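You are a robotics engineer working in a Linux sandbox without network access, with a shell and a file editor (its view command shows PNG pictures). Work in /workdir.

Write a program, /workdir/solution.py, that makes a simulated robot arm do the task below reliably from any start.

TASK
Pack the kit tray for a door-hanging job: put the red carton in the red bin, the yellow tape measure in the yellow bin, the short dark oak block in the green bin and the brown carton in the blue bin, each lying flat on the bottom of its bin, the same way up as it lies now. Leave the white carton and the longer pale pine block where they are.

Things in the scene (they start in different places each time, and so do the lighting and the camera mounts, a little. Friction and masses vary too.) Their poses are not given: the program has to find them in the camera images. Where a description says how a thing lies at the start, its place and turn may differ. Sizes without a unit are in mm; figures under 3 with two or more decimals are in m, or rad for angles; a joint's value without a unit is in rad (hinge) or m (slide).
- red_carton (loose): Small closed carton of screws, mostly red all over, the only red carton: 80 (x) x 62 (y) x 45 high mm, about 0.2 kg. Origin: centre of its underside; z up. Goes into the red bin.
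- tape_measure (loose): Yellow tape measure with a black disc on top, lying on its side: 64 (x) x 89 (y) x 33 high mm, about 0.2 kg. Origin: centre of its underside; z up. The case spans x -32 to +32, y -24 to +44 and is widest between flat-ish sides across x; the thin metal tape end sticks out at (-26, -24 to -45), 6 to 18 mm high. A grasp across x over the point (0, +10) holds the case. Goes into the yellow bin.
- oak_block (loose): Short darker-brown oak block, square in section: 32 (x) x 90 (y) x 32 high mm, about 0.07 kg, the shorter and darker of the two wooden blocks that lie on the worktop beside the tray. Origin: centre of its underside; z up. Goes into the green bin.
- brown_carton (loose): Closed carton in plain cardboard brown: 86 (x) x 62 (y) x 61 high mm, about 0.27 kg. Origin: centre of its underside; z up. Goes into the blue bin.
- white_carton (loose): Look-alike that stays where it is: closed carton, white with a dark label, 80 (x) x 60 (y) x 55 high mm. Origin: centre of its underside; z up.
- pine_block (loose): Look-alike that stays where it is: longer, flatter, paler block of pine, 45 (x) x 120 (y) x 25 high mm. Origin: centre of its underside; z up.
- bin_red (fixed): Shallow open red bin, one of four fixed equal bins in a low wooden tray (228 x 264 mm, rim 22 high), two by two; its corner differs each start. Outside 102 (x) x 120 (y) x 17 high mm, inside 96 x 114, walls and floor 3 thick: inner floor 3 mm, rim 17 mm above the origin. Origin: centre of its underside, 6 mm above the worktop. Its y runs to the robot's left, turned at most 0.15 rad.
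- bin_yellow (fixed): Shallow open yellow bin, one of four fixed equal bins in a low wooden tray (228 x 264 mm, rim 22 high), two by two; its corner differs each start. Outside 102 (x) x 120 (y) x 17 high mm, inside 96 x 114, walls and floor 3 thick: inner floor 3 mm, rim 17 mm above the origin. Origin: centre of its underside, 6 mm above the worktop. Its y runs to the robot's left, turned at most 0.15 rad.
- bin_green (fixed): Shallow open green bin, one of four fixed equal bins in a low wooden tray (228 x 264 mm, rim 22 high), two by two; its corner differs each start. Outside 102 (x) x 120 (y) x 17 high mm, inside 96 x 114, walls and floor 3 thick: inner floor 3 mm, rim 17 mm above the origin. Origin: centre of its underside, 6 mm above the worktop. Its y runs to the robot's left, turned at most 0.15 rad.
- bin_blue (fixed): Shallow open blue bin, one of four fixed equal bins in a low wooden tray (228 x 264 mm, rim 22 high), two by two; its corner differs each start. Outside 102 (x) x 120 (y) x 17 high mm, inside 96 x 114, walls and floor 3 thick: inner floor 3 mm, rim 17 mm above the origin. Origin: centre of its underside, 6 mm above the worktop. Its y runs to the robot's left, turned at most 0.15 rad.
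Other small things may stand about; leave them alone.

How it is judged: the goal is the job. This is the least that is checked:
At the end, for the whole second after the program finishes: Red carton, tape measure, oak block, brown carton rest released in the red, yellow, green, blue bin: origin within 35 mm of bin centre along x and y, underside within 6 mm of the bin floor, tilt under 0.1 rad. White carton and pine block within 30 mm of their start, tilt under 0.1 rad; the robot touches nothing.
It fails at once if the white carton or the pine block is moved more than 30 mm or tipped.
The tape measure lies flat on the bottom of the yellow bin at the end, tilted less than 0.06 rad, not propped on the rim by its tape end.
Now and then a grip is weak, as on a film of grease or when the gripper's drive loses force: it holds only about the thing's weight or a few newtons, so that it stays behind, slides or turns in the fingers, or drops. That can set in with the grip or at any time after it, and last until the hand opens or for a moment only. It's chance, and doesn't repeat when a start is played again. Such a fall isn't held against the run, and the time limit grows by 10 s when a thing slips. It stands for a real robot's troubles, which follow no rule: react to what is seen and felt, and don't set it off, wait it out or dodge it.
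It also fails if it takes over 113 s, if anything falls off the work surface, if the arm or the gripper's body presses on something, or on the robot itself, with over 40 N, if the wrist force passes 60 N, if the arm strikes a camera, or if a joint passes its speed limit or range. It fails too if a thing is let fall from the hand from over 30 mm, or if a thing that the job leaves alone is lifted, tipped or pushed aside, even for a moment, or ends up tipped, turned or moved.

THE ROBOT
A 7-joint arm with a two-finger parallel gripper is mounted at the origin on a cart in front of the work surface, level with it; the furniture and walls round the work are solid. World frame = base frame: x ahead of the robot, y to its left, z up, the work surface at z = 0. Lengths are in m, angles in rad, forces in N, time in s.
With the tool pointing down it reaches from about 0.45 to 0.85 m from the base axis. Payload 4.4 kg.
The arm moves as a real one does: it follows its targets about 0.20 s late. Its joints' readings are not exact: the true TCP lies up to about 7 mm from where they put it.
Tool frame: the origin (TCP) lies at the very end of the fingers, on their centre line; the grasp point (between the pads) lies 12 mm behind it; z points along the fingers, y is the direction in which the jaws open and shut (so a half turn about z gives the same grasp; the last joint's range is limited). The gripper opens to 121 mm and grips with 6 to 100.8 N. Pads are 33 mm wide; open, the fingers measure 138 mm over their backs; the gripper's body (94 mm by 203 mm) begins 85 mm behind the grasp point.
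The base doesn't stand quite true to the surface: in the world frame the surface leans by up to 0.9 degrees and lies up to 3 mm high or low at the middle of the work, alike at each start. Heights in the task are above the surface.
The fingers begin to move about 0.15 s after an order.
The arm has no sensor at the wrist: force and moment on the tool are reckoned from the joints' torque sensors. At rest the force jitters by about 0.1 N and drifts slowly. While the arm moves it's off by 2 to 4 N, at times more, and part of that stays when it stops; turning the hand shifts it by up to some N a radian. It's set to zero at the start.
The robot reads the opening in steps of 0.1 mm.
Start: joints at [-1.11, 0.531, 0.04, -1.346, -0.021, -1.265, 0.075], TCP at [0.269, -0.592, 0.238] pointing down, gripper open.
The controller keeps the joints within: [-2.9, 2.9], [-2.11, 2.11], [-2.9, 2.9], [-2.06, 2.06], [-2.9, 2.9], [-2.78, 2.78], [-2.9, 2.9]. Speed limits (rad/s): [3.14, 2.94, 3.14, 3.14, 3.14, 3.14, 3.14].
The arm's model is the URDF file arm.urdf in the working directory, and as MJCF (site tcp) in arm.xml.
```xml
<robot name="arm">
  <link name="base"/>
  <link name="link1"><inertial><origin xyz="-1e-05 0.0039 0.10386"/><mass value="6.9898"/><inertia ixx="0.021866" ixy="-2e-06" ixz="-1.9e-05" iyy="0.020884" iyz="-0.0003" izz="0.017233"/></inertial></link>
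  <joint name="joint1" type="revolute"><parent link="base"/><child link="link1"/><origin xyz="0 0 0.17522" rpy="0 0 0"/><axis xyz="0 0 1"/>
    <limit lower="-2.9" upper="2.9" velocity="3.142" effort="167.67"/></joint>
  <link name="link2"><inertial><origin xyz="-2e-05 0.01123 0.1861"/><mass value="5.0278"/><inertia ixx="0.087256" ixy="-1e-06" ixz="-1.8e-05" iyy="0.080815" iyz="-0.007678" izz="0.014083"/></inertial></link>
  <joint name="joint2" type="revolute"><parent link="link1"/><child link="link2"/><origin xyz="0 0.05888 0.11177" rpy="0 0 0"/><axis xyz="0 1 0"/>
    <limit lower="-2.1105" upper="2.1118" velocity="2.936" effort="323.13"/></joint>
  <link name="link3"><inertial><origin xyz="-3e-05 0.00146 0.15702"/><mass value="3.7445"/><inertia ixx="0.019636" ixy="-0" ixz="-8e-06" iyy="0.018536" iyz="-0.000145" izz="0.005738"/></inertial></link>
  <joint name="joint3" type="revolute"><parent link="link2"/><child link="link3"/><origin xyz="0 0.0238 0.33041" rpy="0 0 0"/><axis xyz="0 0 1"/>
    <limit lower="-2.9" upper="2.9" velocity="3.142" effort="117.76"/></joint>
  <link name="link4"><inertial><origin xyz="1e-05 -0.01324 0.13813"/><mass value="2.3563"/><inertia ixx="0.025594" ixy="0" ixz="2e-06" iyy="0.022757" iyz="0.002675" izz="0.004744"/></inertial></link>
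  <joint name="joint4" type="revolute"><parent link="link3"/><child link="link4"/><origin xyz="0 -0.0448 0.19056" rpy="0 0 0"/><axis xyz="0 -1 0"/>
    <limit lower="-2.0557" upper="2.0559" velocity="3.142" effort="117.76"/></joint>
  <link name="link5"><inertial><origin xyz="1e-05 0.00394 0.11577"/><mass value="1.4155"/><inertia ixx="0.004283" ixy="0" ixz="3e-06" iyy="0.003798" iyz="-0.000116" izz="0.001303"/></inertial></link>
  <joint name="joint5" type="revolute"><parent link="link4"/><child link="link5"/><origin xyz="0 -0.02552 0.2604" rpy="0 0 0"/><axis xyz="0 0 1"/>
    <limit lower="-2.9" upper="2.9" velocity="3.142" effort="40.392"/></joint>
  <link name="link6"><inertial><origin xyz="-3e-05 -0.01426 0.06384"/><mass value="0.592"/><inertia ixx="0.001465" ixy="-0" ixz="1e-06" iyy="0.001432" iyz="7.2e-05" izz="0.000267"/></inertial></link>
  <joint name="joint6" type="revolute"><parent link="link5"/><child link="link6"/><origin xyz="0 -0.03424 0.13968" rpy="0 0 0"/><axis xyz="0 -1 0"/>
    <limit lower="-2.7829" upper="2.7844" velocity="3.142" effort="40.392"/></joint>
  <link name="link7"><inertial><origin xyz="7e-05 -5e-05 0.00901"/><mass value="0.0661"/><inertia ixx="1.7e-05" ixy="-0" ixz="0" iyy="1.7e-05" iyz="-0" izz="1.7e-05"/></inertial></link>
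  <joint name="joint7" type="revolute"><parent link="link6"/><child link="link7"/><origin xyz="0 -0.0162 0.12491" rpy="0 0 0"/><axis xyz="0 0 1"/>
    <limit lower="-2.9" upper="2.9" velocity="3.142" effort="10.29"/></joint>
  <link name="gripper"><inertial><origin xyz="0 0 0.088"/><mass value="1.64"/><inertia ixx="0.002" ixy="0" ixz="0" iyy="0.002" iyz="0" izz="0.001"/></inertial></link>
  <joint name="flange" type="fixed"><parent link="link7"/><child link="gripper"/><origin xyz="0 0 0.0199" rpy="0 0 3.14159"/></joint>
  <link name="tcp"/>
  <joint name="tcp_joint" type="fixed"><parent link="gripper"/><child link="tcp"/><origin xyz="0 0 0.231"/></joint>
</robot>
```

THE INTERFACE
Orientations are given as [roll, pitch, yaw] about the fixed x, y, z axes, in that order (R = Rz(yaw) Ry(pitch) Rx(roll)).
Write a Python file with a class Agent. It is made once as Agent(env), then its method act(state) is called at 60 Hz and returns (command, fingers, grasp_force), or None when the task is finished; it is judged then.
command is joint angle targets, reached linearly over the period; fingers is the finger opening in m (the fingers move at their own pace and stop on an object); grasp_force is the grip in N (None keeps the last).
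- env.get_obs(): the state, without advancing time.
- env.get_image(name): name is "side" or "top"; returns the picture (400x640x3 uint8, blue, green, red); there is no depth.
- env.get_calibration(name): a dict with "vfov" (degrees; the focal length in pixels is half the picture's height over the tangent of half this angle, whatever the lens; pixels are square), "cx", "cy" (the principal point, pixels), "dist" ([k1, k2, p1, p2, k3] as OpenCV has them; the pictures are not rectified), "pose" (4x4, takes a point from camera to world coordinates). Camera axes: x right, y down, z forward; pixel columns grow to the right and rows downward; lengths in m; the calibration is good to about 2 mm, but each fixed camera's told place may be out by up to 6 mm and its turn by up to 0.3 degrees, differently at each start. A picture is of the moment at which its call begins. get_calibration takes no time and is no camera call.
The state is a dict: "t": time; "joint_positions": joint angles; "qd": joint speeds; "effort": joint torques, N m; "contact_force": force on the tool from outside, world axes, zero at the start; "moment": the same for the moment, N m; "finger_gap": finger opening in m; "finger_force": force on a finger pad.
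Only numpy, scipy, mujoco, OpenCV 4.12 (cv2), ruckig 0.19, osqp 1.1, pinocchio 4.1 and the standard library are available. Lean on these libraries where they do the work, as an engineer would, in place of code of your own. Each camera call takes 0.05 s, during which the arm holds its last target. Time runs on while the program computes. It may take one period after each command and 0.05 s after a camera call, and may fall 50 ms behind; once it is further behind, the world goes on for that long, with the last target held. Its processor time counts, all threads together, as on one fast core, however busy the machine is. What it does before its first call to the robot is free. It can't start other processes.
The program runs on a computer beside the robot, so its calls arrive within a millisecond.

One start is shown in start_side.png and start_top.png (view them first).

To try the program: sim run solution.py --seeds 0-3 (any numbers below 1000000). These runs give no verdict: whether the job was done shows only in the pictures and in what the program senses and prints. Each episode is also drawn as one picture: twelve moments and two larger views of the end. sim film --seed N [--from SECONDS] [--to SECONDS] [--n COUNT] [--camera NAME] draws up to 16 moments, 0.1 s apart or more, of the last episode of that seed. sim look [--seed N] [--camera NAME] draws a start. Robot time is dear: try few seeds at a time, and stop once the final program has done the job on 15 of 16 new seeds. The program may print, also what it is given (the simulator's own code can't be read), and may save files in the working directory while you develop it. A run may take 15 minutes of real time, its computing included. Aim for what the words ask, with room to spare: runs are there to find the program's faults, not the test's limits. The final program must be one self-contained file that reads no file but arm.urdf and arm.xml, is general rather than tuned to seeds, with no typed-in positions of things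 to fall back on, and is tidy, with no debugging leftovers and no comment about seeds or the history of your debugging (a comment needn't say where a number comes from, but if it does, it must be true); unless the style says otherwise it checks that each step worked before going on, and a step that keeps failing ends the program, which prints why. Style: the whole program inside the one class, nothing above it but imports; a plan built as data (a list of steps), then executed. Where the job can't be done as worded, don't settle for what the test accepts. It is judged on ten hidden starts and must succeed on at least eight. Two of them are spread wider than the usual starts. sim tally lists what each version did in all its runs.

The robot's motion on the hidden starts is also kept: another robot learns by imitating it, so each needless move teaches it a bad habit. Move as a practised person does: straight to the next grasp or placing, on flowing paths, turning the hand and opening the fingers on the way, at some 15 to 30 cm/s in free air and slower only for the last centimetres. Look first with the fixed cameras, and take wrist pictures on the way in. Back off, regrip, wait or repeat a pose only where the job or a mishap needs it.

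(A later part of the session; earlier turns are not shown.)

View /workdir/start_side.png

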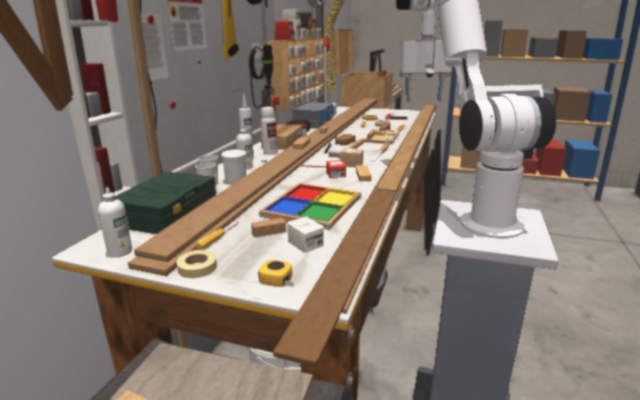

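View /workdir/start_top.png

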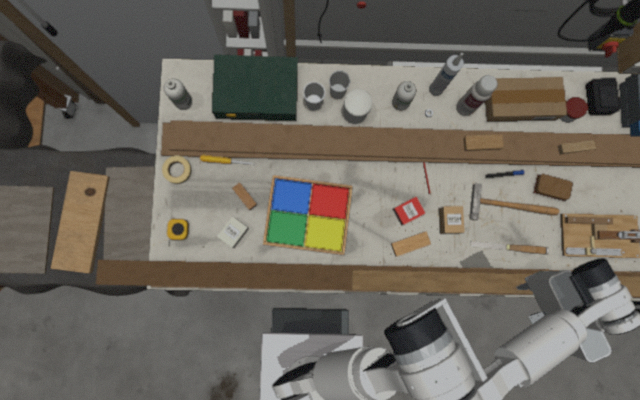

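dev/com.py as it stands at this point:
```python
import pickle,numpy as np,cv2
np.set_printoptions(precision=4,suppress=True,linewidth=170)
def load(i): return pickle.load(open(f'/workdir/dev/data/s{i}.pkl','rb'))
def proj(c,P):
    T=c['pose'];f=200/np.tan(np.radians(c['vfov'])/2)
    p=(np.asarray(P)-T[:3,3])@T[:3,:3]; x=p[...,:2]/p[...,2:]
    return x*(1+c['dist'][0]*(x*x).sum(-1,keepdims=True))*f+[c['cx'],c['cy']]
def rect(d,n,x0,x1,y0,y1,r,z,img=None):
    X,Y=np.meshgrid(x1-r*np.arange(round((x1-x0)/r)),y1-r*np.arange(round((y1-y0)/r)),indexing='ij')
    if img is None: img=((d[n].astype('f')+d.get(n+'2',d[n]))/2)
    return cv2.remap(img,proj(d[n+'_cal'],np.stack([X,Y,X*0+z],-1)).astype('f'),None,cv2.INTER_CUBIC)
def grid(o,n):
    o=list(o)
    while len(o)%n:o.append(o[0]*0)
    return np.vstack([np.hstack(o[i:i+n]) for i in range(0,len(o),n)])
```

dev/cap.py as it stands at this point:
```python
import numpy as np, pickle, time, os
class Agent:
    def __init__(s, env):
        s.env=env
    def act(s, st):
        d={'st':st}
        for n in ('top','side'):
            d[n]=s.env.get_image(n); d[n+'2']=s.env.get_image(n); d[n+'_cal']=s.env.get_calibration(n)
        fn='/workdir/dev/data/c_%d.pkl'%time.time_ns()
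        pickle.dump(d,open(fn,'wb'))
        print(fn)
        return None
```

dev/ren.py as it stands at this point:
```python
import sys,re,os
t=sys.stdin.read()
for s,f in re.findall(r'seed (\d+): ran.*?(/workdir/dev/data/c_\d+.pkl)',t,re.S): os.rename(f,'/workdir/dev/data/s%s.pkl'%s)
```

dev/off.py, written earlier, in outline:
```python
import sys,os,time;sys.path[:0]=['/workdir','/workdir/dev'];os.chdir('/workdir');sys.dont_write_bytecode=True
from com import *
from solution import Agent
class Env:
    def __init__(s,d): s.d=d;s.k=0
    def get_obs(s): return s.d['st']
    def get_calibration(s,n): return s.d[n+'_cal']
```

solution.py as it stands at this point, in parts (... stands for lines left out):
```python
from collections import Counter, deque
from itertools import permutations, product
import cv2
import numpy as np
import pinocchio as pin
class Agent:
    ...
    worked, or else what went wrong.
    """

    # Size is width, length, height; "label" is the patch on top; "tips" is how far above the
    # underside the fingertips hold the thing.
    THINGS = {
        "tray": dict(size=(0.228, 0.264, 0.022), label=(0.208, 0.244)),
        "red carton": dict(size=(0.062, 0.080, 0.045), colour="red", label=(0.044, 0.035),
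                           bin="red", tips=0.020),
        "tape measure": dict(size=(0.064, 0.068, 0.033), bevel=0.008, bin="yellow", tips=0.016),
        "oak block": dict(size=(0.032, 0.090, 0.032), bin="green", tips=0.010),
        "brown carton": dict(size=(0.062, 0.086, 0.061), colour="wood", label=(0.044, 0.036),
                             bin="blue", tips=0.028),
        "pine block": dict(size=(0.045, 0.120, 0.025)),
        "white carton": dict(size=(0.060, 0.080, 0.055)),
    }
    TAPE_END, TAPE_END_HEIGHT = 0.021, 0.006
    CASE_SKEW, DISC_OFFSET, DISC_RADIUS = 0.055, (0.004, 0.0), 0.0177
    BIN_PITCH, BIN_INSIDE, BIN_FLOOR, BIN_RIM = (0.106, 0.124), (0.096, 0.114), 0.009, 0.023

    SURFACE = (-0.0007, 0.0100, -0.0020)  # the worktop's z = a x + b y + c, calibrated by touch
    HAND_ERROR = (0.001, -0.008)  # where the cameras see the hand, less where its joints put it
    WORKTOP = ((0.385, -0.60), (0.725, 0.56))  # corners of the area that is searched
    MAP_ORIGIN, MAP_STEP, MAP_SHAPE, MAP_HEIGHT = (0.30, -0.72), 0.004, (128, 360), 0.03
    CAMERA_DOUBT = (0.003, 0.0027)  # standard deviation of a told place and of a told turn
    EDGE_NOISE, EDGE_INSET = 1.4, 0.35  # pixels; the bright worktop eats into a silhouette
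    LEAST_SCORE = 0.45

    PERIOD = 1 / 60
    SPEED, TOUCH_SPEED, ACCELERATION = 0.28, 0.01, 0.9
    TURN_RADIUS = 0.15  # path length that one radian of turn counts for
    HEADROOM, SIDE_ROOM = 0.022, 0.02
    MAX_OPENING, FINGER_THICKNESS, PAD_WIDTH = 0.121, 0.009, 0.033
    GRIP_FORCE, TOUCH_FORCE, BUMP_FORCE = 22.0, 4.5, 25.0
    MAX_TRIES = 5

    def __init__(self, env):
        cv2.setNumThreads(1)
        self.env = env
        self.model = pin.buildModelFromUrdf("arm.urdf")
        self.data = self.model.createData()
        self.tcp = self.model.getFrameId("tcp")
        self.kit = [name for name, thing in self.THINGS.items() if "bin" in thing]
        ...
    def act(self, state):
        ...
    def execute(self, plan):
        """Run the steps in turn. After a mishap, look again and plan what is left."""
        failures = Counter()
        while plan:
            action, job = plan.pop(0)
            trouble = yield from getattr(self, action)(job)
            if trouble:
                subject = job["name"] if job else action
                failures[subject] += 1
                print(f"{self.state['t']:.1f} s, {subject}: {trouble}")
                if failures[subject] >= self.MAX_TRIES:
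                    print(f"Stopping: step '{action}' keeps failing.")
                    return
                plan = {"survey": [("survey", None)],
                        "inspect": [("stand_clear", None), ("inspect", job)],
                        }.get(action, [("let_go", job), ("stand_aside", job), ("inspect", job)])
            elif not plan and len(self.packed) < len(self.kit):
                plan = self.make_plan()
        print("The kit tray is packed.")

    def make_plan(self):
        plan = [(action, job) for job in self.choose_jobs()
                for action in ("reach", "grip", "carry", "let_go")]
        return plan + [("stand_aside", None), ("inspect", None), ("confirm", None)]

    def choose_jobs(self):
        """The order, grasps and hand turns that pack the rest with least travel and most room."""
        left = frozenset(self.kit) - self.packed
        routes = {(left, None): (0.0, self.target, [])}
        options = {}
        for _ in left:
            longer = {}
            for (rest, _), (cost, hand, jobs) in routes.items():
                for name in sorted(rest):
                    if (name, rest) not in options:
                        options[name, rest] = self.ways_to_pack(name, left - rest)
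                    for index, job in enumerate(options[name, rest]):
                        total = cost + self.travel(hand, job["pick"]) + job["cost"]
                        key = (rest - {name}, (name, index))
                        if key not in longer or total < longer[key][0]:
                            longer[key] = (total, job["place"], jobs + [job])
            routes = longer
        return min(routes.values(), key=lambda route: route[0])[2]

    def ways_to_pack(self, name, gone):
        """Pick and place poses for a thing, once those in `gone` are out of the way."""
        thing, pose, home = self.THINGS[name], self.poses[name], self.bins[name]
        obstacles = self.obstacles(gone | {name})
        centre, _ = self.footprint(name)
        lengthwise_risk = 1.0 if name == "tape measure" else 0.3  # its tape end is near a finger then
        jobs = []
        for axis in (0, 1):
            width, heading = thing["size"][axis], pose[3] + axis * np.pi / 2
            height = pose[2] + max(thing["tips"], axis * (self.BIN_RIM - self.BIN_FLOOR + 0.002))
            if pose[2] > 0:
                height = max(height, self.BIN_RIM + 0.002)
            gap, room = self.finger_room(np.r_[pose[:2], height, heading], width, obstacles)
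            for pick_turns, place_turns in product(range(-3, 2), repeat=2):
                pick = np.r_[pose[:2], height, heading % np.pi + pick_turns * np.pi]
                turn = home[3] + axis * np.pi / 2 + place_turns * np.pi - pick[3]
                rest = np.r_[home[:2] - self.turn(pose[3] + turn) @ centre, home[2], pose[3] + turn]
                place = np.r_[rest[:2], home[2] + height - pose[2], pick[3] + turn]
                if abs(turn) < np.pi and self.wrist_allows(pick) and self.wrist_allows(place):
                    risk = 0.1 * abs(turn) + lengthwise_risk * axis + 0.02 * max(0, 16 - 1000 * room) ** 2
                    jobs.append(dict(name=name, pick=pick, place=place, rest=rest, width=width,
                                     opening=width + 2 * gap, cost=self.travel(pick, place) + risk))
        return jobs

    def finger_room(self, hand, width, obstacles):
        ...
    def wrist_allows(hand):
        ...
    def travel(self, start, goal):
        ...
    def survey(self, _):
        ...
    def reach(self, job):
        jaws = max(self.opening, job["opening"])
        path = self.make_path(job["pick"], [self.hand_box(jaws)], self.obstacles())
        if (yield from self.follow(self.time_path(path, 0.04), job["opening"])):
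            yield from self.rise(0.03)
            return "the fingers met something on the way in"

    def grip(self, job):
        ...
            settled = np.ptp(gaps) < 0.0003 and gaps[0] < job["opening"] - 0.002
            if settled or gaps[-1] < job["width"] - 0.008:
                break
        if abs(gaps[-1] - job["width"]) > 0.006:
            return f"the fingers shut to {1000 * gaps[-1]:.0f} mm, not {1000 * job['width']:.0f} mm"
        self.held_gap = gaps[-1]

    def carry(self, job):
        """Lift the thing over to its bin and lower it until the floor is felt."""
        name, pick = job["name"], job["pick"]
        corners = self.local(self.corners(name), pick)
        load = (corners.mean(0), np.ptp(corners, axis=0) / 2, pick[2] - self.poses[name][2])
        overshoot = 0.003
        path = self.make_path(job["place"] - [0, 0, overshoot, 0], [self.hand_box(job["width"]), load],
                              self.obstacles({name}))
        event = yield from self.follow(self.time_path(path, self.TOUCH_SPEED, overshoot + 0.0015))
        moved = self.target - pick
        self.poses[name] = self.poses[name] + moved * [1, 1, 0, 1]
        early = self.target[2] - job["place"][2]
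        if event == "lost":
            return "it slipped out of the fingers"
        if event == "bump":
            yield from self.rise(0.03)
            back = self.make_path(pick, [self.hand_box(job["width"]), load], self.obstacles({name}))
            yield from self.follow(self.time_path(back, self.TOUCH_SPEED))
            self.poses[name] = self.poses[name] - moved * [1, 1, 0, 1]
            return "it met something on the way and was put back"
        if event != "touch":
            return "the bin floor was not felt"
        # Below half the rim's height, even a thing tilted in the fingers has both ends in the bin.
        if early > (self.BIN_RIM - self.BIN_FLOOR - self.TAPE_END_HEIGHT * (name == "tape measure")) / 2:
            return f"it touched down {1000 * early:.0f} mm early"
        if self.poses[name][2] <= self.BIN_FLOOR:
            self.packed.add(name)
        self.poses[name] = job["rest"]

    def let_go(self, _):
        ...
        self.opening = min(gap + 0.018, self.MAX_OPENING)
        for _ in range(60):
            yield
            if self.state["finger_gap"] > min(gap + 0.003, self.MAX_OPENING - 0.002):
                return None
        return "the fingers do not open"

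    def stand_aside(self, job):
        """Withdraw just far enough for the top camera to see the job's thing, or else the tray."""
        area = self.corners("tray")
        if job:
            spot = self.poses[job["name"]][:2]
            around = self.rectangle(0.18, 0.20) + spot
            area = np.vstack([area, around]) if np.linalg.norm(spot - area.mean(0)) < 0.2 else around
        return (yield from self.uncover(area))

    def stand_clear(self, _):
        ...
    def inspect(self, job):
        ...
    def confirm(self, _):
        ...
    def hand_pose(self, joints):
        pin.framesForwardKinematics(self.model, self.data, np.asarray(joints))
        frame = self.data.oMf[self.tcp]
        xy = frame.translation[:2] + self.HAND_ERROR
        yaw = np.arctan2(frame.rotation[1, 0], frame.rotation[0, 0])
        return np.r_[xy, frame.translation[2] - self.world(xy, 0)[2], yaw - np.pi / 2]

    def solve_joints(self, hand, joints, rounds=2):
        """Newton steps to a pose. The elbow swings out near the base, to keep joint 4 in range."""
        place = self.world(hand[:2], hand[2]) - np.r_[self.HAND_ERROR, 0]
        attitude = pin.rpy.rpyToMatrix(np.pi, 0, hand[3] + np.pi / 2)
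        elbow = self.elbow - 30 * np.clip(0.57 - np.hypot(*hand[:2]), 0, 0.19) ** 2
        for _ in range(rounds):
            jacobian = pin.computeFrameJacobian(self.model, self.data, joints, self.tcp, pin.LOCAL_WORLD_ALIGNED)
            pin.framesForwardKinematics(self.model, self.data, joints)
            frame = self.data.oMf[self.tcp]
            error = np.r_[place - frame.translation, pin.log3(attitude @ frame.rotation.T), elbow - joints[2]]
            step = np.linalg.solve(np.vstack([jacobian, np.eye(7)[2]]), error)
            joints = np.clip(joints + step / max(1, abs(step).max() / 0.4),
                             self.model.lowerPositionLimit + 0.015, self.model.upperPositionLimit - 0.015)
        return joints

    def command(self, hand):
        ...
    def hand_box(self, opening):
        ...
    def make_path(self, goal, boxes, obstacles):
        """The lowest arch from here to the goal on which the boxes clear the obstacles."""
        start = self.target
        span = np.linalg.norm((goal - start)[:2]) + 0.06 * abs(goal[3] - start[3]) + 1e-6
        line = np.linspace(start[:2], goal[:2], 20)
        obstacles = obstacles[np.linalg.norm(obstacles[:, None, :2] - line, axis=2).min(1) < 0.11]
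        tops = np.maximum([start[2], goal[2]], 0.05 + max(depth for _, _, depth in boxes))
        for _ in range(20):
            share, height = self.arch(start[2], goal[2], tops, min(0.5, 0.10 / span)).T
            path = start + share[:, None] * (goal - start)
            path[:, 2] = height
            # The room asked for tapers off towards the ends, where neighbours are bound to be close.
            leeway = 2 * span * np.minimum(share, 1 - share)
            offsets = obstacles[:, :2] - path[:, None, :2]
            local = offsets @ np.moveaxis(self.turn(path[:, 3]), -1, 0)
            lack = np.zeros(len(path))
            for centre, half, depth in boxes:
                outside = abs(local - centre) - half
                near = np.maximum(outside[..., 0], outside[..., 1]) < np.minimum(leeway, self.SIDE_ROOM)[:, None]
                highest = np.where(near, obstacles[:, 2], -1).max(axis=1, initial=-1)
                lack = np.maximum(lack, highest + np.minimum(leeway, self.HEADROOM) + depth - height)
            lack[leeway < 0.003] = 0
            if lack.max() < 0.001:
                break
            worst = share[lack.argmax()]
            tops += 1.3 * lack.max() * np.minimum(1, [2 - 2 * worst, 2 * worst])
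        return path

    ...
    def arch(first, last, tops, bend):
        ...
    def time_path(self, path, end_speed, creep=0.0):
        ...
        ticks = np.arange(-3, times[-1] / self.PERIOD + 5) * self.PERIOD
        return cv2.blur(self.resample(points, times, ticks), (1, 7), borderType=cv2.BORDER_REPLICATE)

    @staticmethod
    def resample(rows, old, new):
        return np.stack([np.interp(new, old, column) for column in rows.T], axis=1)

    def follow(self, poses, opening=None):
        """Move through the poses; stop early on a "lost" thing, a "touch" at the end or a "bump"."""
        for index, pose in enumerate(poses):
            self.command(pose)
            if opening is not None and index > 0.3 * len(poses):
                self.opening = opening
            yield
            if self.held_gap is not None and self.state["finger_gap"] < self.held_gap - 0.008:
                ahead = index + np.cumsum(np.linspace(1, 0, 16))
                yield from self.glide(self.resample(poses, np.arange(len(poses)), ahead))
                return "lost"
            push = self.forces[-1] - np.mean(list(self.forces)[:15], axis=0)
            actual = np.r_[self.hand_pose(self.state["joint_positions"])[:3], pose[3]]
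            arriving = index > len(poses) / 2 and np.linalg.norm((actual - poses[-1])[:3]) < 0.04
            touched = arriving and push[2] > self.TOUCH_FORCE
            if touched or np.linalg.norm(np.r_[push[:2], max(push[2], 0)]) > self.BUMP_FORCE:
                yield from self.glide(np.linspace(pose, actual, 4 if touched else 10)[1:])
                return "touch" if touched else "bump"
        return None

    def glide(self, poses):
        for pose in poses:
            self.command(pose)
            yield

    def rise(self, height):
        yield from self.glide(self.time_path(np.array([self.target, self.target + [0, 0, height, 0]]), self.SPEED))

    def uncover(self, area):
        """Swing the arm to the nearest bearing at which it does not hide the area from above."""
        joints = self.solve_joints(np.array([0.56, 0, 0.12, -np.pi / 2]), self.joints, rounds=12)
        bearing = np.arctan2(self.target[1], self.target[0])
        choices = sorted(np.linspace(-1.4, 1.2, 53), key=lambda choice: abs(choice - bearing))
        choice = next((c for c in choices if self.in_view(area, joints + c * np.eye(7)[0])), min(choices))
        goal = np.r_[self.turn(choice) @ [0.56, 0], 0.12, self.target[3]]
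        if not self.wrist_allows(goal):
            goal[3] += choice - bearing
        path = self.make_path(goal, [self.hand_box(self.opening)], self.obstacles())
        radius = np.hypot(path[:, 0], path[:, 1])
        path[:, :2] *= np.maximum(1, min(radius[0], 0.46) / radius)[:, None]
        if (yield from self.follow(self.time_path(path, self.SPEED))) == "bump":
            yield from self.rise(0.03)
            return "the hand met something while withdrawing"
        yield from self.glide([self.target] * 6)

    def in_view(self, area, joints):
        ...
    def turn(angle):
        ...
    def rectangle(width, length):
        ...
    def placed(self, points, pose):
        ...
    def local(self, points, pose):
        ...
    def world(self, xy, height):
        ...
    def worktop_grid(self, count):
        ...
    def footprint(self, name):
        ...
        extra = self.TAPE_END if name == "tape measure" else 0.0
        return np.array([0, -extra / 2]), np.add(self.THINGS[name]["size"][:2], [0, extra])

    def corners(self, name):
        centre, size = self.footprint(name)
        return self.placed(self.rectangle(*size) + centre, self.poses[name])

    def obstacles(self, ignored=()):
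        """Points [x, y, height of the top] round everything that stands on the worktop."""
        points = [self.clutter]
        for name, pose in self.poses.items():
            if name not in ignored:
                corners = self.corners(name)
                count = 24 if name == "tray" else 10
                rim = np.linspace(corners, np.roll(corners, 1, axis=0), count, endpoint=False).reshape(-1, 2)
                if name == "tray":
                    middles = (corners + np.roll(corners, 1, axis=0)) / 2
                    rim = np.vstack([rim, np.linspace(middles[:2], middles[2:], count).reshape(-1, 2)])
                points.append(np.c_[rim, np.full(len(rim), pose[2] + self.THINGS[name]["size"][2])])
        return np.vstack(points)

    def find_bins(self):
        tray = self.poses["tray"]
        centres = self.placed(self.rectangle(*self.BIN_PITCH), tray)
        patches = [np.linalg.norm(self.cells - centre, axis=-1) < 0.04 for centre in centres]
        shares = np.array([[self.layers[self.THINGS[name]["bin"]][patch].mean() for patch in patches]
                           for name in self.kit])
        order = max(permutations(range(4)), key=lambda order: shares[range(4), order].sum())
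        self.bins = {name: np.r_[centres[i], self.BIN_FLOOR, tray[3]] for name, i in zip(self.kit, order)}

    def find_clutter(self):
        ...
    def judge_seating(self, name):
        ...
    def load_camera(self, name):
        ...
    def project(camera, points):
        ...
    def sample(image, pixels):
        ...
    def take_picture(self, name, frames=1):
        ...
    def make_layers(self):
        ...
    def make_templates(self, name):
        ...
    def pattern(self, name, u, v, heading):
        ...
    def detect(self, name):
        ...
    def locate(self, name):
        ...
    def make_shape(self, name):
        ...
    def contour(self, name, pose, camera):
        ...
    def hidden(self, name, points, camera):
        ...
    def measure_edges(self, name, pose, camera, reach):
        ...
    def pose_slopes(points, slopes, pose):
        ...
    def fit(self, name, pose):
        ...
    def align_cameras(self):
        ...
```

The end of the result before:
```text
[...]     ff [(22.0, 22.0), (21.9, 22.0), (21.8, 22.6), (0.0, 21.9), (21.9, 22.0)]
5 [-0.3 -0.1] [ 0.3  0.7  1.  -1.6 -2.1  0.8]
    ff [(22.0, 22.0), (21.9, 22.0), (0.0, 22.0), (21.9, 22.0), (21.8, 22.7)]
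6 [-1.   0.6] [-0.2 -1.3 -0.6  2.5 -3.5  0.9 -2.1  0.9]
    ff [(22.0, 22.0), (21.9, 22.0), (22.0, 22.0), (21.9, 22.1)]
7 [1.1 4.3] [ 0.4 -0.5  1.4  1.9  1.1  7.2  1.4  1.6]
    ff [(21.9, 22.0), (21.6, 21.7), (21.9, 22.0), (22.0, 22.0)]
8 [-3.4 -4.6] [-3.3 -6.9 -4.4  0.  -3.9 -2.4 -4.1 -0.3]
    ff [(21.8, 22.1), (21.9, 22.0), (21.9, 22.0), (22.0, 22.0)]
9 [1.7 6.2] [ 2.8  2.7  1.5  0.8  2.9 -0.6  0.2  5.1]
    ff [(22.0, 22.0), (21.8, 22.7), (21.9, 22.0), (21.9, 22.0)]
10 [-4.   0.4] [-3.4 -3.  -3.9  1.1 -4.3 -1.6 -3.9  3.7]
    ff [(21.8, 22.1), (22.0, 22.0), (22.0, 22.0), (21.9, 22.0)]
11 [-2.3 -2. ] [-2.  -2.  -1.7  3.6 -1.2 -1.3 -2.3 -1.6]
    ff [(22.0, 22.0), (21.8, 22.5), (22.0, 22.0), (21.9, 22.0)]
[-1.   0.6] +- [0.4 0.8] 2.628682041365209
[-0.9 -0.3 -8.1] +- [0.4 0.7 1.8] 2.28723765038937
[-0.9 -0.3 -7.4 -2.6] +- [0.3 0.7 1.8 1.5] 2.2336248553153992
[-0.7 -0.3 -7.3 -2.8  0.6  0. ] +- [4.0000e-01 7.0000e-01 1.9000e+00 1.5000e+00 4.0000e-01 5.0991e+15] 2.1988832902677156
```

```bash
cd /workdir/dev; cat > sl.py <<'E'
from com import *
import sys
r=pickle.load(open(f'data/run{sys.argv[1]}.pkl','rb'))
for k,v in r['L'][::4]:
    if float(sys.argv[2])<v[0]<float(sys.argv[3]): print(k,'%.2f'%v[0],(v[5:8]*1e3).round(),v[8:11].round(1),(v[11]*1e3).round(1),v[12].round(1))
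E
python sl.py 4 20.2 21.5; python sl.py 5 13.6 14.9; sim film --seed 5 --from 13.6 --to 16.5 --n 12 --camera side
```

```text
grip 20.23 [525. 311.  11.] [2.  0.5 1.3] 35.9 0.7
grip 20.29 [526. 311.  11.] [ 1.3 -0.2  4.8] 32.0 21.9
carry 20.36 [525. 311.  11.] [ 1.4 -0.7  5.3] 32.0 21.9
carry 20.43 [526. 311.  11.] [ 1.4 -0.8  6.9] 32.0 21.9
carry 20.49 [525. 311.  11.] [2.  0.5 1.5] 32.0 3.2
carry 20.56 [525. 311.  11.] [3.  0.6 0.3] 32.0 2.0
carry 20.62 [524. 310.  13.] [ 2.   0.2 -2. ] 32.0 1.9
carry 20.69 [524. 310.  19.] [ 1.8  0.7 -2.2] 32.0 1.9
carry 20.76 [524. 309.  28.] [ 0.4  0.7 -2.6] 32.0 1.9
carry 20.82 [527. 307.  38.] [1.  1.6 0.5] 17.4 0.0
carry 20.89 [531. 300.  46.] [ 0.3  2.5 -0.4] 4.3 0.0
carry 20.96 [536. 290.  53.] [0.2 2.2 0.9] 1.1 0.0
carry 21.02 [541. 279.  57.] [ 0.4  1.2 -0.2] 0.4 0.0
let 21.09 [545. 269.  60.] [0.3 1.2 1.4] 0.4 0.0
let 21.16 [548. 263.  61.] [1.  0.5 1.1] 0.4 0.0
let 21.23 [549. 259.  62.] [ 1.6 -0.   0.5] 0.4 0.0
aside 21.29 [550. 257.  62.] [0.7 0.7 0.7] 6.0 0.0
aside 21.36 [550. 256.  62.] [ 0.5  1.5 -0.1] 14.5 0.0
aside 21.43 [550. 256.  62.] [ 0.8  1.5 -0. ] 17.5 0.0
aside 21.49 [550. 256.  62.] [1.4 1.5 0.1] 18.2 0.0
grip 13.66 [601. 287.  17.] [ 1.4 -1.4  0.8] 76.0 0.0
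grip 13.72 [601. 288.  17.] [ 0.  -2.1  0.4] 65.2 0.2
carry 13.79 [601. 288.  17.] [ 1.1 -2.1  3.6] 62.7 21.9
carry 13.86 [601. 288.  17.] [ 1.3 -2.2  3.5] 62.7 21.9
carry 13.93 [601. 288.  17.] [ 1.3 -2.2  4.6] 62.7 22.0
carry 13.99 [601. 288.  17.] [ 1.7 -2.   2.9] 62.4 14.6
carry 14.06 [601. 287.  17.] [ 2.1 -1.5 -0.9] 62.3 14.1
carry 14.12 [600. 287.  21.] [ 1.3 -0.7 -2.9] 61.9 14.1
carry 14.19 [600. 287.  28.] [-0.2 -0.7  1.5] 59.7 14.2
carry 14.26 [600. 287.  39.] [ 2.   0.1 -3.2] 38.7 0.0
carry 14.32 [599. 286.  53.] [ 1.4  0.7 -2.1] 16.7 0.0
carry 14.39 [598. 282.  66.] [ 1.6  1.  -0.8] 4.1 0.0
carry 14.46 [597. 276.  78.] [1.2 0.3 0.2] 1.0 0.0
let 14.53 [595. 269.  86.] [0.8 0.1 1. ] 0.4 0.0
let 14.59 [593. 264.  91.] [ 0.8  0.6 -0.6] 0.4 0.0
let 14.66 [592. 261.  92.] [ 1.4  0.8 -0.4] 1.1 0.0
aside 14.72 [591. 259.  93.] [ 1.1  0.2 -0.1] 8.3 0.0
aside 14.79 [590. 258.  92.] [1.1 0.  0.2] 15.8 0.0
aside 14.86 [590. 258.  92.] [1.6 0.8 0.7] 17.9 0.0
picture: /workdir/dev/pics/part_0_5.png
```

View /workdir/dev/pics/part_0_5.png

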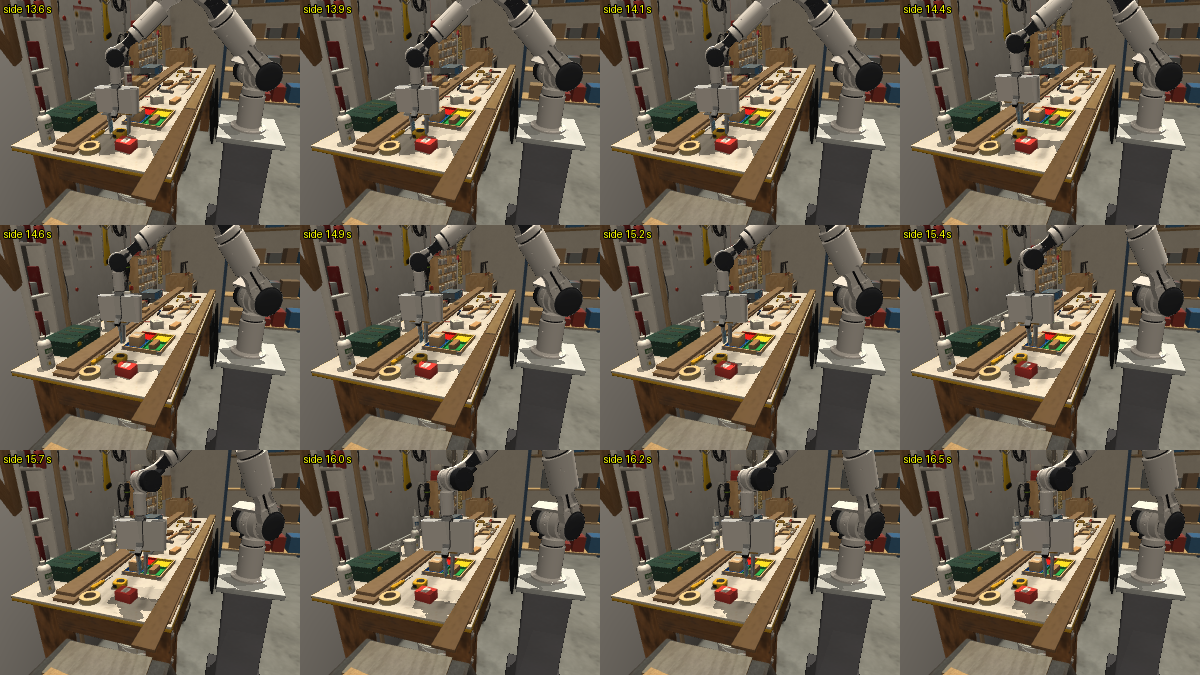

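```bash
cd /workdir; export OMP_NUM_THREADS=1 OPENBLAS_NUM_THREADS=1; python - <<'E'
s=open('solution.py').read()
def R(a,b):
    global s
    assert s.count(a)==1,a
    s=s.replace(a,b)
R("    HAND_ERROR = (0.001, -0.008)  # where the cameras see the hand, less where its joints put it\n",
  "    BASE = np.array([-0.0005, -0.004, 0, -0.0075])  # the arm's frame in the cameras', calibrated by placing\n")
R("xy = frame.translation[:2] + self.HAND_ERROR","xy = self.placed(frame.translation[:2], self.BASE)")
R("place = self.world(hand[:2], hand[2]) - np.r_[self.HAND_ERROR, 0]","place = np.r_[self.local(hand[:2], self.BASE), self.world(hand[:2], hand[2])[2]]")
a=s.index("    def carry(");b=s.index("        if event != \"touch\":")
s=s[:a]+'''    def carry(self, job):
        """Lift the thing over to its bin and lower it until the floor is felt."""
        name, pick = job["name"], job["pick"]
        corners = self.local(self.corners(name), pick)
        boxes = [self.hand_box(job["width"]),
                 (corners.mean(0), np.ptp(corners, axis=0) / 2, pick[2] - self.poses[name][2])]
        event, hand = yield from self.set_down(job["place"], boxes, name)
        bumped = event == "bump"
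        if bumped:
            yield from self.rise(0.03)
            event, hand = yield from self.set_down(pick, boxes, name)
        self.poses[name] = self.poses[name] + (hand - pick) * [1, 1, 0, 1]
        early = hand[2] - job["place"][2]
        if bumped:
            return "it met something on the way and was taken back"
        if event == "lost":
            stayed = np.linalg.norm((hand - pick)[:2]) < 0.015 and self.seen_from_side(name, job["start"])
            if stayed:
                self.poses[name] = job["start"]
            return self.STAYED_BEHIND if stayed else "it slipped out of the fingers"
'''+s[b:]
R("    def glide(self",'''    def set_down(self, goal, boxes, name):
        """Carry a thing to a pose, creeping through its last millimetres until it touches."""
        path = self.make_path(goal - [0, 0, 0.003, 0], boxes, self.obstacles({name}))
        return (yield from self.follow(self.time_path(path, self.TOUCH_SPEED, creep=0.0045)))

    def glide(self''')
a=s.index("    def follow(");b=s.index("    def set_down(")
s=s[:a]+'''    def follow(self, poses, opening=None):
        """Move through the poses, stopping early on a "lost" thing, a "touch" at the end or a "bump".

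        Returns that event, or None, and where the hand then was.
        """
        for index, pose in enumerate(poses):
            self.command(pose)
            if opening is not None and index > 0.3 * len(poses):
                self.opening = opening
            yield
            hand = self.hand_pose(self.state["joint_positions"])
            hand[3] = np.unwrap([pose[3], hand[3]])[1]
            if self.held_gap is not None and self.state["finger_gap"] < self.held_gap - 0.008:
                braking = index + np.cumsum(np.linspace(1, 0, 16))
                yield from self.glide(self.resample(poses, np.arange(len(poses)), braking))
                return "lost", hand
            push = self.forces[-1] - np.mean(list(self.forces)[:15], axis=0)
            arriving = index > len(poses) / 2 and np.linalg.norm((hand - poses[-1])[:3]) < 0.03
            touched = arriving and push[2] > self.TOUCH_FORCE
            if touched or np.linalg.norm(np.r_[push[:2], max(push[2], 0)]) > self.BUMP_FORCE:
                yield from self.glide(np.linspace(pose, hand, 4 if touched else 12)[1:])
                return "touch" if touched else "bump", hand
        return None, self.target

'''+s[b:]
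R('''        if (yield from self.follow(self.time_path(path, 0.04), job["opening"])):
''','''        event, _ = yield from self.follow(self.time_path(path, 0.04), job["opening"])
        if event:
''')
R('''        if (yield from self.follow(self.time_path(path, self.SPEED))) == "bump":
''','''        event, _ = yield from self.follow(self.time_path(path, self.SPEED))
        if event == "bump":
''')
R("    MAX_TRIES = 5\n","    MAX_TRIES = 5\n    STAYED_BEHIND = \"it stayed behind when the hand rose\"\n")
a=s.index('                plan = {"survey"');b=s.index("            elif not plan")
s=s[:a]+"                plan = self.make_recovery(action, job, trouble, plan)\n"+s[b:]
R("    def choose_jobs(",'''    def make_recovery(self, action, job, trouble, rest):
        """The steps to take after one has failed."""
        if trouble == self.STAYED_BEHIND:
            return [("reopen", job), ("reach", job), ("grip", job), ("carry", job)] + rest
        if action == "survey":
            return [("survey", None)]
        if action == "inspect":
            return [("stand_clear", None), ("inspect", job)]
        return [("let_go", job), ("stand_aside", job), ("inspect", job)]

    def choose_jobs(''')
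R("Run the steps in turn. After a mishap, look again and plan what is left.","Run the steps in turn; whenever they run out, plan for what is still not packed.")
R("    def stand_aside(",'''    def reopen(self, job):
        self.opening, self.held_gap = job["opening"], None
        for _ in range(90):
            yield
            if self.state["finger_gap"] > job["opening"] / 2:
                return None
        return "the fingers do not open"

    def stand_aside(''')
R("jobs.append(dict(name=name, pick=pick, place=place, rest=rest, width=width,\n                                     opening=width + 2 * gap, cost=self.travel(pick, place) + risk))",
  "jobs.append(dict(name=name, start=pose, rest=rest, pick=pick, place=place, width=width,\n                                     opening=width + 2 * gap, cost=self.travel(pick, place) + 8 * climb + risk))")
R("        centre, _ = self.footprint(name)\n        length",'''        standing = np.vstack([obstacles] + [self.rim(other, self.bins[other]) for other in gone])
        climb = self.beside_line(standing, pose, home, 0.06)[:, 2].max(initial=0)
        centre, _ = self.footprint(name)
        length''')
R("once those in `gone` are out of the way","once those in `gone` are in their bins")
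R('''        line = np.linspace(start[:2], goal[:2], 20)
        obstacles = obstacles[np.linalg.norm(obstacles[:, None, :2] - line, axis=2).min(1) < 0.11]
''',"        obstacles = self.beside_line(obstacles, start, goal, 0.11)\n")
a=s.index("    def obstacles(");b=s.index("    def find_bins(")
s=s[:a]+'''    def rim(self, name, pose):
        """Points [x, y, height] round the top of a thing; for the tray also on the walls between bins."""
        centre, size = self.footprint(name)
        starts = self.placed(self.rectangle(*size) + centre, pose)
        ends = np.roll(starts, 1, axis=0)
        if name == "tray":
            middles = (starts + ends) / 2
            starts, ends = np.vstack([starts, middles[:2]]), np.vstack([ends, middles[2:]])
        points = np.linspace(starts, ends, int(size.max() / 0.01), endpoint=False).reshape(-1, 2)
        return np.c_[points, np.full(len(points), pose[2] + self.THINGS[name]["size"][2])]

    def obstacles(self, ignored=()):
        rims = [self.rim(name, pose) for name, pose in self.poses.items() if name not in ignored]
        return np.vstack([self.clutter] + rims)

    @staticmethod
    def beside_line(points, start, goal, reach):
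        way, offsets = (goal - start)[:2], points[:, :2] - start[:2]
        share = np.clip(offsets @ way / (way @ way + 1e-9), 0, 1)
        return points[np.linalg.norm(offsets - share[:, None] * way, axis=1) < reach]

'''+s[b:]
# pine before oak, so that the oak search can leave it out
R('        "pine block": dict(size=(0.045, 0.120, 0.025)),\n        "white carton": dict(size=(0.060, 0.080, 0.055)),\n','')
R('        "red carton": dict(','        "pine block": dict(size=(0.045, 0.120, 0.025)),\n        "white carton": dict(size=(0.060, 0.080, 0.055)),\n        "red carton": dict(')
open('solution.py','w').write(s)
E
sim run dev/cap.py --seeds 40-79 | python dev/ren.py
cat > dev/aug.py <<'E'
from off import *
rng=np.random.default_rng(0);a=Agent(Env(load(0)))
def sv(d):
    a.env=Env(d);a.cameras={n:a.load_camera(n) for n in('top','side')}
    g=a.survey(None)
    try: next(g)
    except StopIteration as e: return e.value
    return dict(a.poses)
def mod(d,m):
    d=dict(d)
    for k in('top','top2','side','side2'):
        im=d[k].astype('f');top=np.percentile(im,99.8,axis=(0,1))
        if m=='warm': im=np.minimum(im*[1.1,1.25,1.4],top)
        if m=='bright': im=np.minimum(im*1.25,top)
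        if m=='dark': im=im*.45
        if m=='haze': im=im*.7+45
        d[k]=(im+rng.normal(0,2,im.shape)).clip(0,255).astype('u1')
    return d
S=[]
for i in range(int(sys.argv[1]),80,4):
    d=load(i);P=sv(d)
    if isinstance(P,str):print(i,P);continue
    S.append([a.detect(n)[0] for n in a.THINGS])
    for m in('warm','bright','dark','haze'):
        Q=sv(mod(d,m))
        if isinstance(Q,str):print(i,m,Q,round(a.detect(Q[16:])[0],2),np.hypot(*(a.detect(Q[16:])[1]-P[Q[16:]])[:2]).round(3));continue
        for n in P:
            e=Q[n]-P[n];per=2*np.pi if 'tape' in n else np.pi
            if np.hypot(*e[:2])>.006 or abs((e[3]+per/2)%per-per/2)>(.2 if 'white' in n else .08):print(i,m,n,e)
print(np.min(S,0))
E
cd dev; for k in 0 1 2 3; do python aug.py $k & done; wait
```

```text
6 warm cannot find the white carton 0.39 0.092
6 bright pine block [ 0.0141 -0.7526  0.     -0.5129]
6 bright white carton [-0.0472 -0.0039  0.     -1.0996]
6 bright oak block [ 0.1418 -0.1716  0.     -0.3218]
6 bright brown carton [-0.1844 -0.0231  0.      0.1065]
14 warm white carton [-0.0393 -0.1534  0.      0.1571]
22 warm cannot find the tape measure 0.37 0.573
22 bright pine block [-0.0183 -0.1394  0.      1.4375]
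22 bright white carton [ 0.0275 -0.0315  0.      0.    ]
22 bright tape measure [-0.0001  0.004   0.     -0.1033]
22 bright oak block [ 0.1362 -0.1652  0.     -2.366 ]
22 bright brown carton [-0.0693 -0.8768  0.     -1.0788]
26 warm white carton [-0.0079 -0.2282  0.     -0.6283]
26 bright white carton [-0.0275  0.0394  0.      0.    ]
30 warm white carton [-0.1967  0.3974  0.     -0.3142]
34 warm cannot find the white carton 0.44 0.177
34 bright pine block [0.0617 0.781  0.     0.5146]
34 bright white carton [-0.0157  0.0433  0.     -1.5708]
34 bright oak block [-0.0055 -0.9688  0.     -0.5105]
34 bright brown carton [ 0.1054  0.0638  0.     -0.027 ]
38 warm cannot find the tape measure 0.39 0.045
38 bright pine block [-0.0585  0.0381  0.     -0.123 ]
38 bright white carton [ 0.1141 -0.9795  0.     -1.5708]
38 bright oak block [ 0.11   -0.2485  0.     -2.3814]
38 bright brown carton [ 0.0445 -0.5336  0.      0.6556]
38 haze brown carton [ 0.0617 -0.5077  0.      0.5421]
42 warm cannot find the tape measure 0.32 0.58
42 bright pine block [-0.1905 -0.1089  0.      1.8999]
42 bright white carton [-0.0512 -0.0039  0.      0.    ]
42 bright oak block [ 0.1268 -0.2151  0.     -2.3802]
42 bright brown carton [-0.1592 -0.7523  0.     -0.2788]
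46 warm cannot find the tape measure 0.35 0.56
46 bright pine block [0.1634 0.0774 0.     0.9001]
46 bright white carton [ 0.0393 -0.0197  0.      0.1571]
46 bright oak block [-0.0147 -0.366   0.     -2.127 ]
46 bright brown carton [-0.1897 -0.4386  0.     -0.5063]
46 haze cannot find the tape measure 0.37 0.784
54 warm cannot find the tape measure 0.31 0.396
54 bright pine block [-0.1658 -0.6581  0.      1.1604]
54 bright white carton [-0.0394  0.0157  0.     -2.042 ]
54 bright oak block [ 0.1348 -0.221   0.     -1.4861]
54 bright brown carton [-0.1569 -0.1613  0.      1.3075]
58 haze brown carton [ 0.0682  0.0276  0.     -0.0613]
62 warm cannot find the white carton 0.43 0.039
62 bright pine block [-0.0023 -0.6981  0.     -2.0414]
62 bright white carton [ 0.0236 -0.2124  0.     -1.0996]
62 bright oak block [ 0.1087 -0.3124  0.     -1.0234]
62 bright brown carton [ 0.1366 -0.1687  0.     -1.219 ]
66 warm cannot find the tape measure 0.36 0.753
66 bright white carton [ 0.0275 -0.0354  0.      0.    ]
66 bright brown carton [-0.2203 -0.603   0.      0.8424]
74 warm white carton [ 0.0826  0.83    0.     -0.7854]
74 haze cannot find the brown carton 0.43 0.082
78 warm pine block [0.1136 0.0157 0.     2.8454]
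78 warm white carton [-0.0393 -0.0236  0.      0.1571]
78 warm oak block [ 0.0314 -0.2998  0.     -2.8503]
78 warm brown carton [-0.0566  0.1529  0.     -0.5025]
78 bright cannot find the oak block 0.42 0.301
[0.8773 0.9269 0.893  0.892  0.6813 0.8822 0.9125]
5 warm cannot find the tape measure 0.37 0.617
5 bright pine block [ 0.069  -0.0942  0.     -2.9089]
5 bright white carton [0.0315 0.0354 0.     0.1571]
5 bright oak block [ 0.0534 -0.1998  0.     -2.9301]
5 bright brown carton [-0.0735 -0.0417  0.      0.2278]
9 warm pine block [ 0.0127 -0.694   0.      1.2911]
9 warm oak block [ 0.1109 -0.1398  0.     -1.7356]
9 warm brown carton [-0.1328  0.5587  0.      1.4063]
9 bright pine block [-0.0056 -0.702   0.      1.2705]
9 bright white carton [0.0079 0.0354 0.     1.2566]
9 bright oak block [ 0.1194 -0.1514  0.     -1.7883]
9 bright brown carton [-0.1333  0.5645  0.      1.3464]
17 warm cannot find the tape measure 0.43 0.007
17 bright white carton [-0.0433 -0.0039  0.     -0.1571]
17 haze brown carton [ 0.1508  0.0249  0.     -0.2685]
21 warm tape measure [0.0005 0.0004 0.     0.1043]
21 dark tape measure [ 0.005   0.0035  0.     -0.0386]
25 warm white carton [-0.1062 -0.2282  0.     -1.4137]
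25 warm brown carton [-0.05    0.1487  0.     -0.5271]
33 warm pine block [-0.0638  0.1293  0.      1.6238]
33 warm white carton [-0.0354 -0.0276  0.      0.    ]
33 warm oak block [ 0.0727 -1.0004  0.     -1.7046]
33 warm brown carton [-0.1422  0.4502  0.      0.1722]
33 bright pine block [-0.0621  0.1269  0.      1.5919]
33 bright white carton [-0.0393 -0.0197  0.      0.    ]
33 bright oak block [ 0.0796 -0.997   0.     -1.9359]
33 bright brown carton [-0.1496  0.3731  0.      0.1818]
37 warm pine block [-0.0602 -0.6475  0.     -1.24  ]
37 warm oak block [ 0.1262 -0.3242  0.     -1.6304]
37 warm brown carton [-0.2228 -0.0123  0.     -0.2335]
37 bright pine block [-0.0866 -0.6597  0.     -1.2338]
37 bright white carton [-0.0433  0.0158  0.     -0.1571]
37 bright oak block [ 0.132  -0.3298  0.     -1.5977]
37 bright brown carton [-0.2225 -0.0276  0.     -0.1764]
41 haze brown carton [0.2262 0.7448 0.     1.422 ]
49 warm white carton [ 0.0905 -0.0708  0.      1.5708]
49 bright white carton [-0.0433  0.0079  0.      0.    ]
49 haze brown carton [ 0.0626  0.0024  0.     -0.0748]
53 warm tape measure [-0.001   0.0022  0.      0.0814]
57 warm pine block [-0.0017  0.006   0.     -0.0008]
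57 warm white carton [ 0.0275 -0.0315  0.     -0.1571]
57 warm oak block [-0.0019  0.0061  0.      0.0254]
57 bright white carton [ 0.0236 -0.0393  0.     -0.1571]
57 haze brown carton [-0.1112 -0.6883  0.      0.3138]
61 warm pine block [-0.1289  0.0123  0.      1.421 ]
61 warm white carton [-0.0393 -0.0197  0.     -0.1571]
61 warm oak block [ 0.0296 -0.7167  0.     -0.114 ]
61 warm brown carton [-0.1435  0.5627  0.      0.1781]
61 bright white carton [-0.0354 -0.0275  0.     -0.1571]
61 bright brown carton [-0.1431  0.5571  0.      0.2582]
65 warm brown carton [ 0.2103 -0.6918  0.     -0.0919]
69 warm white carton [-0.0394 -0.177   0.      0.4712]
69 bright white carton [-0.0393  0.0236  0.      0.    ]
77 warm brown carton [0.0521 0.0315 0.     0.0807]
[0.8606 0.9298 0.8883 0.9041 0.8188 0.9179 0.8473]
7 warm brown carton [-0.0548  0.0043  0.      1.2805]
7 bright white carton [-0.1849 -0.2124  0.     -0.4712]
11 warm tray [-0.0104 -0.0035  0.      0.0097]
11 warm pine block [-0.0111 -0.0035  0.      0.0152]
11 warm white carton [-0.0079 -0.0039  0.      0.    ]
11 warm red carton [-0.0113 -0.0023  0.      0.0037]
11 warm tape measure [-0.0077 -0.0024  0.     -0.0136]
11 warm oak block [-0.0076 -0.0028  0.      0.0095]
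11 warm brown carton [-0.007  -0.0027  0.      0.0152]
11 dark tray [-0.0102  0.0007  0.      0.0041]
11 dark pine block [-0.0107  0.0002  0.      0.004 ]
11 dark white carton [-0.0079  0.      0.      0.    ]
11 dark red carton [-0.0113  0.0003  0.     -0.0059]
11 dark tape measure [-0.0098  0.0007  0.     -0.0014]
11 dark oak block [-0.0097  0.0004  0.      0.024 ]
11 dark brown carton [-0.0098  0.0009  0.      0.0026]
11 haze tray [-0.0071 -0.0027  0.      0.0051]
11 haze pine block [-0.0082 -0.0035  0.      0.0035]
11 haze white carton [-0.0079 -0.004   0.      0.    ]
11 haze red carton [-0.0092 -0.003   0.     -0.0088]
11 haze tape measure [-0.0063 -0.0026  0.     -0.0108]
11 haze oak block [-0.0061 -0.0033  0.      0.0199]
11 haze brown carton [-0.0056 -0.0025  0.      0.016 ]
15 warm cannot find the tape measure 0.35 0.395
15 bright pine block [ 0.0243  0.5806  0.     -2.9776]
15 bright white carton [ 0.0865 -0.9716  0.     -1.7279]
15 bright oak block [-0.0406 -0.9015  0.      0.1158]
15 bright brown carton [-0.072   0.0133  0.      0.6703]
27 warm white carton [0.0315 0.0354 0.     0.    ]
27 bright white carton [0.0354 0.0315 0.     0.    ]
31 warm brown carton [-0.1082  0.645   0.     -0.0752]
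31 bright white carton [-0.0433  0.0236  0.      0.    ]
31 bright brown carton [-0.1085  0.6448  0.     -0.0092]
31 haze brown carton [-0.1098  0.6523  0.     -0.0404]
35 warm cannot find the tape measure 0.3 0.197
35 bright white carton [-0.0354  0.0276  0.     -1.2566]
35 haze brown carton [-0.132  -0.4796  0.     -0.8943]
39 warm cannot find the white carton 0.41 0.0
39 bright pine block [-0.0996 -0.4878  0.      1.7603]
39 bright white carton [ 0.1771 -0.8145  0.     -1.885 ]
39 bright oak block [ 0.0804 -0.3941  0.     -2.7497]
39 bright brown carton [0.0421 0.5343 0.     0.1443]
43 warm cannot find the tape measure 0.33 0.492
43 bright white carton [-0.0394  0.0197  0.      0.    ]
47 bright white carton [0.0236 0.0393 0.     0.    ]
51 warm cannot find the tape measure 0.34 0.806
51 bright pine block [ 0.0487 -0.7432  0.      0.4061]
51 bright white carton [ 0.2518  0.2439  0.     -0.3142]
51 bright oak block [-0.0014 -0.3123  0.     -0.1709]
51 bright brown carton [-0.0964  0.3814  0.     -0.0464]
55 warm white carton [-0.004   0.0079  0.      0.    ]
59 warm cannot find the tape measure 0.45 0.159
59 bright pine block [-0.1361 -0.4908  0.     -2.9882]
59 bright white carton [-0.0433  0.0197  0.      0.    ]
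59 bright oak block [ 0.103  -0.3798  0.     -3.0304]
59 bright brown carton [ 0.1582 -0.373   0.     -0.3824]
67 warm white carton [ 0.1496 -0.9681  0.      2.042 ]
67 warm brown carton [-0.0402 -0.6463  0.     -0.9591]
67 bright white carton [ 0.0394 -0.0197  0.      0.1571]
71 warm white carton [ 0.1377 -0.9285  0.     -0.9425]
71 dark brown carton [-0.1117  0.7005  0.     -0.7629]
71 haze cannot find the red carton 0.36 0.01
79 warm white carton [-0.1102 -0.9087  0.     -1.7279]
79 haze cannot find the brown carton 0.42 0.7
[0.8663 0.9203 0.8541 0.8896 0.8028 0.9257 0.7821]
4 warm cannot find the white carton 0.41 0.174
4 bright cannot find the brown carton 0.44 0.451
8 warm cannot find the white carton 0.37 0.008
8 bright tray [-0.0018  0.0058  0.     -0.0015]
8 bright pine block [ 0.1283 -0.241   0.      2.2825]
8 bright white carton [ 0.2321  0.9364  0.     -0.3142]
8 bright oak block [-0.0485 -0.8007  0.     -2.325 ]
8 bright brown carton [ 0.123  -0.0851  0.      0.7536]
8 haze white carton [ 0.1889 -0.181   0.      0.    ]
12 warm tray [-0.0037  0.0057  0.      0.0024]
12 warm pine block [-0.0031  0.0064  0.     -0.01  ]
12 warm white carton [ 0.1574 -0.7988  0.     -0.9425]
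12 warm red carton [-0.0026  0.0059  0.      0.0074]
12 warm tape measure [-0.0027  0.0059  0.      0.0048]
12 warm oak block [-0.0042  0.0051  0.     -0.0138]
12 warm brown carton [-0.0039  0.0054  0.     -0.0106]
12 bright white carton [-0.0394 -0.0118  0.      1.7279]
16 warm cannot find the white carton 0.44 0.004
16 bright pine block [-0.1733 -0.6771  0.      2.351 ]
16 bright white carton [ 0.1023 -0.0944  0.     -1.7279]
16 bright oak block [ 0.1464 -0.2495  0.     -2.6795]
16 bright brown carton [-0.1802 -0.0384  0.      0.7959]
20 haze cannot find the red carton 0.32 0.462
24 warm cannot find the white carton 0.45 0.671
24 bright pine block [ 0.0873  0.1111  0.     -1.1384]
24 bright white carton [ 0.1731 -0.8025  0.     -1.0996]
24 bright oak block [ 0.0082 -0.305   0.     -1.5085]
24 bright brown carton [ 0.1243  0.0338  0.     -0.1176]
24 haze white carton [-0.0433  0.0157  0.      0.    ]
32 warm cannot find the white carton 0.42 0.12
32 bright pine block [ 0.1402 -0.0056  0.     -1.3853]
32 bright white carton [ 0.1062 -0.0944  0.     -1.885 ]
32 bright oak block [-0.0107 -0.8879  0.     -1.2736]
32 bright brown carton [-0.2473  0.3712  0.     -0.6555]
32 haze white carton [ 0.1535 -0.1535  0.     -0.3142]
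36 warm cannot find the tape measure 0.34 0.419
36 bright pine block [-0.061  -0.6565  0.      1.8728]
36 bright white carton [0.0984 0.3069 0.     0.6283]
36 bright oak block [ 0.1016 -0.3634  0.     -1.8445]
36 bright brown carton [-0.2303  0.3494  0.      0.3067]
40 warm white carton [ 0.1062 -0.9126  0.     -1.0996]
44 warm white carton [ 0.1023 -0.8026  0.     -1.2566]
48 bright white carton [-0.0433  0.0157  0.      0.1571]
56 warm white carton [ 0.1574 -0.2322  0.     -1.2566]
60 bright white carton [-0.0236 -0.0354  0.      1.5708]
64 warm cannot find the white carton 0.43 0.031
64 bright pine block [ 0.0783 -0.1004  0.     -1.9852]
64 bright white carton [ 0.0157 -0.0315  0.     -1.5708]
64 bright oak block [ 0.0655 -0.2855  0.     -0.9928]
64 bright brown carton [-0.2179 -0.4552  0.     -0.796 ]
68 warm white carton [-0.0275 -0.0354  0.     -1.5708]
68 warm brown carton [-0.0798  0.6565  0.     -1.0128]
68 dark oak block [0.0035 0.0052 0.     0.0015]
68 haze brown carton [-0.0778  0.6588  0.     -0.9652]
72 haze cannot find the brown carton 0.44 0.012
76 warm white carton [-0.0393  0.0236  0.      0.1571]
76 warm brown carton [-0.0424  0.0193  0.      1.515 ]
[0.8532 0.9197 0.6328 0.754  0.8228 0.9257 0.8068]
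```

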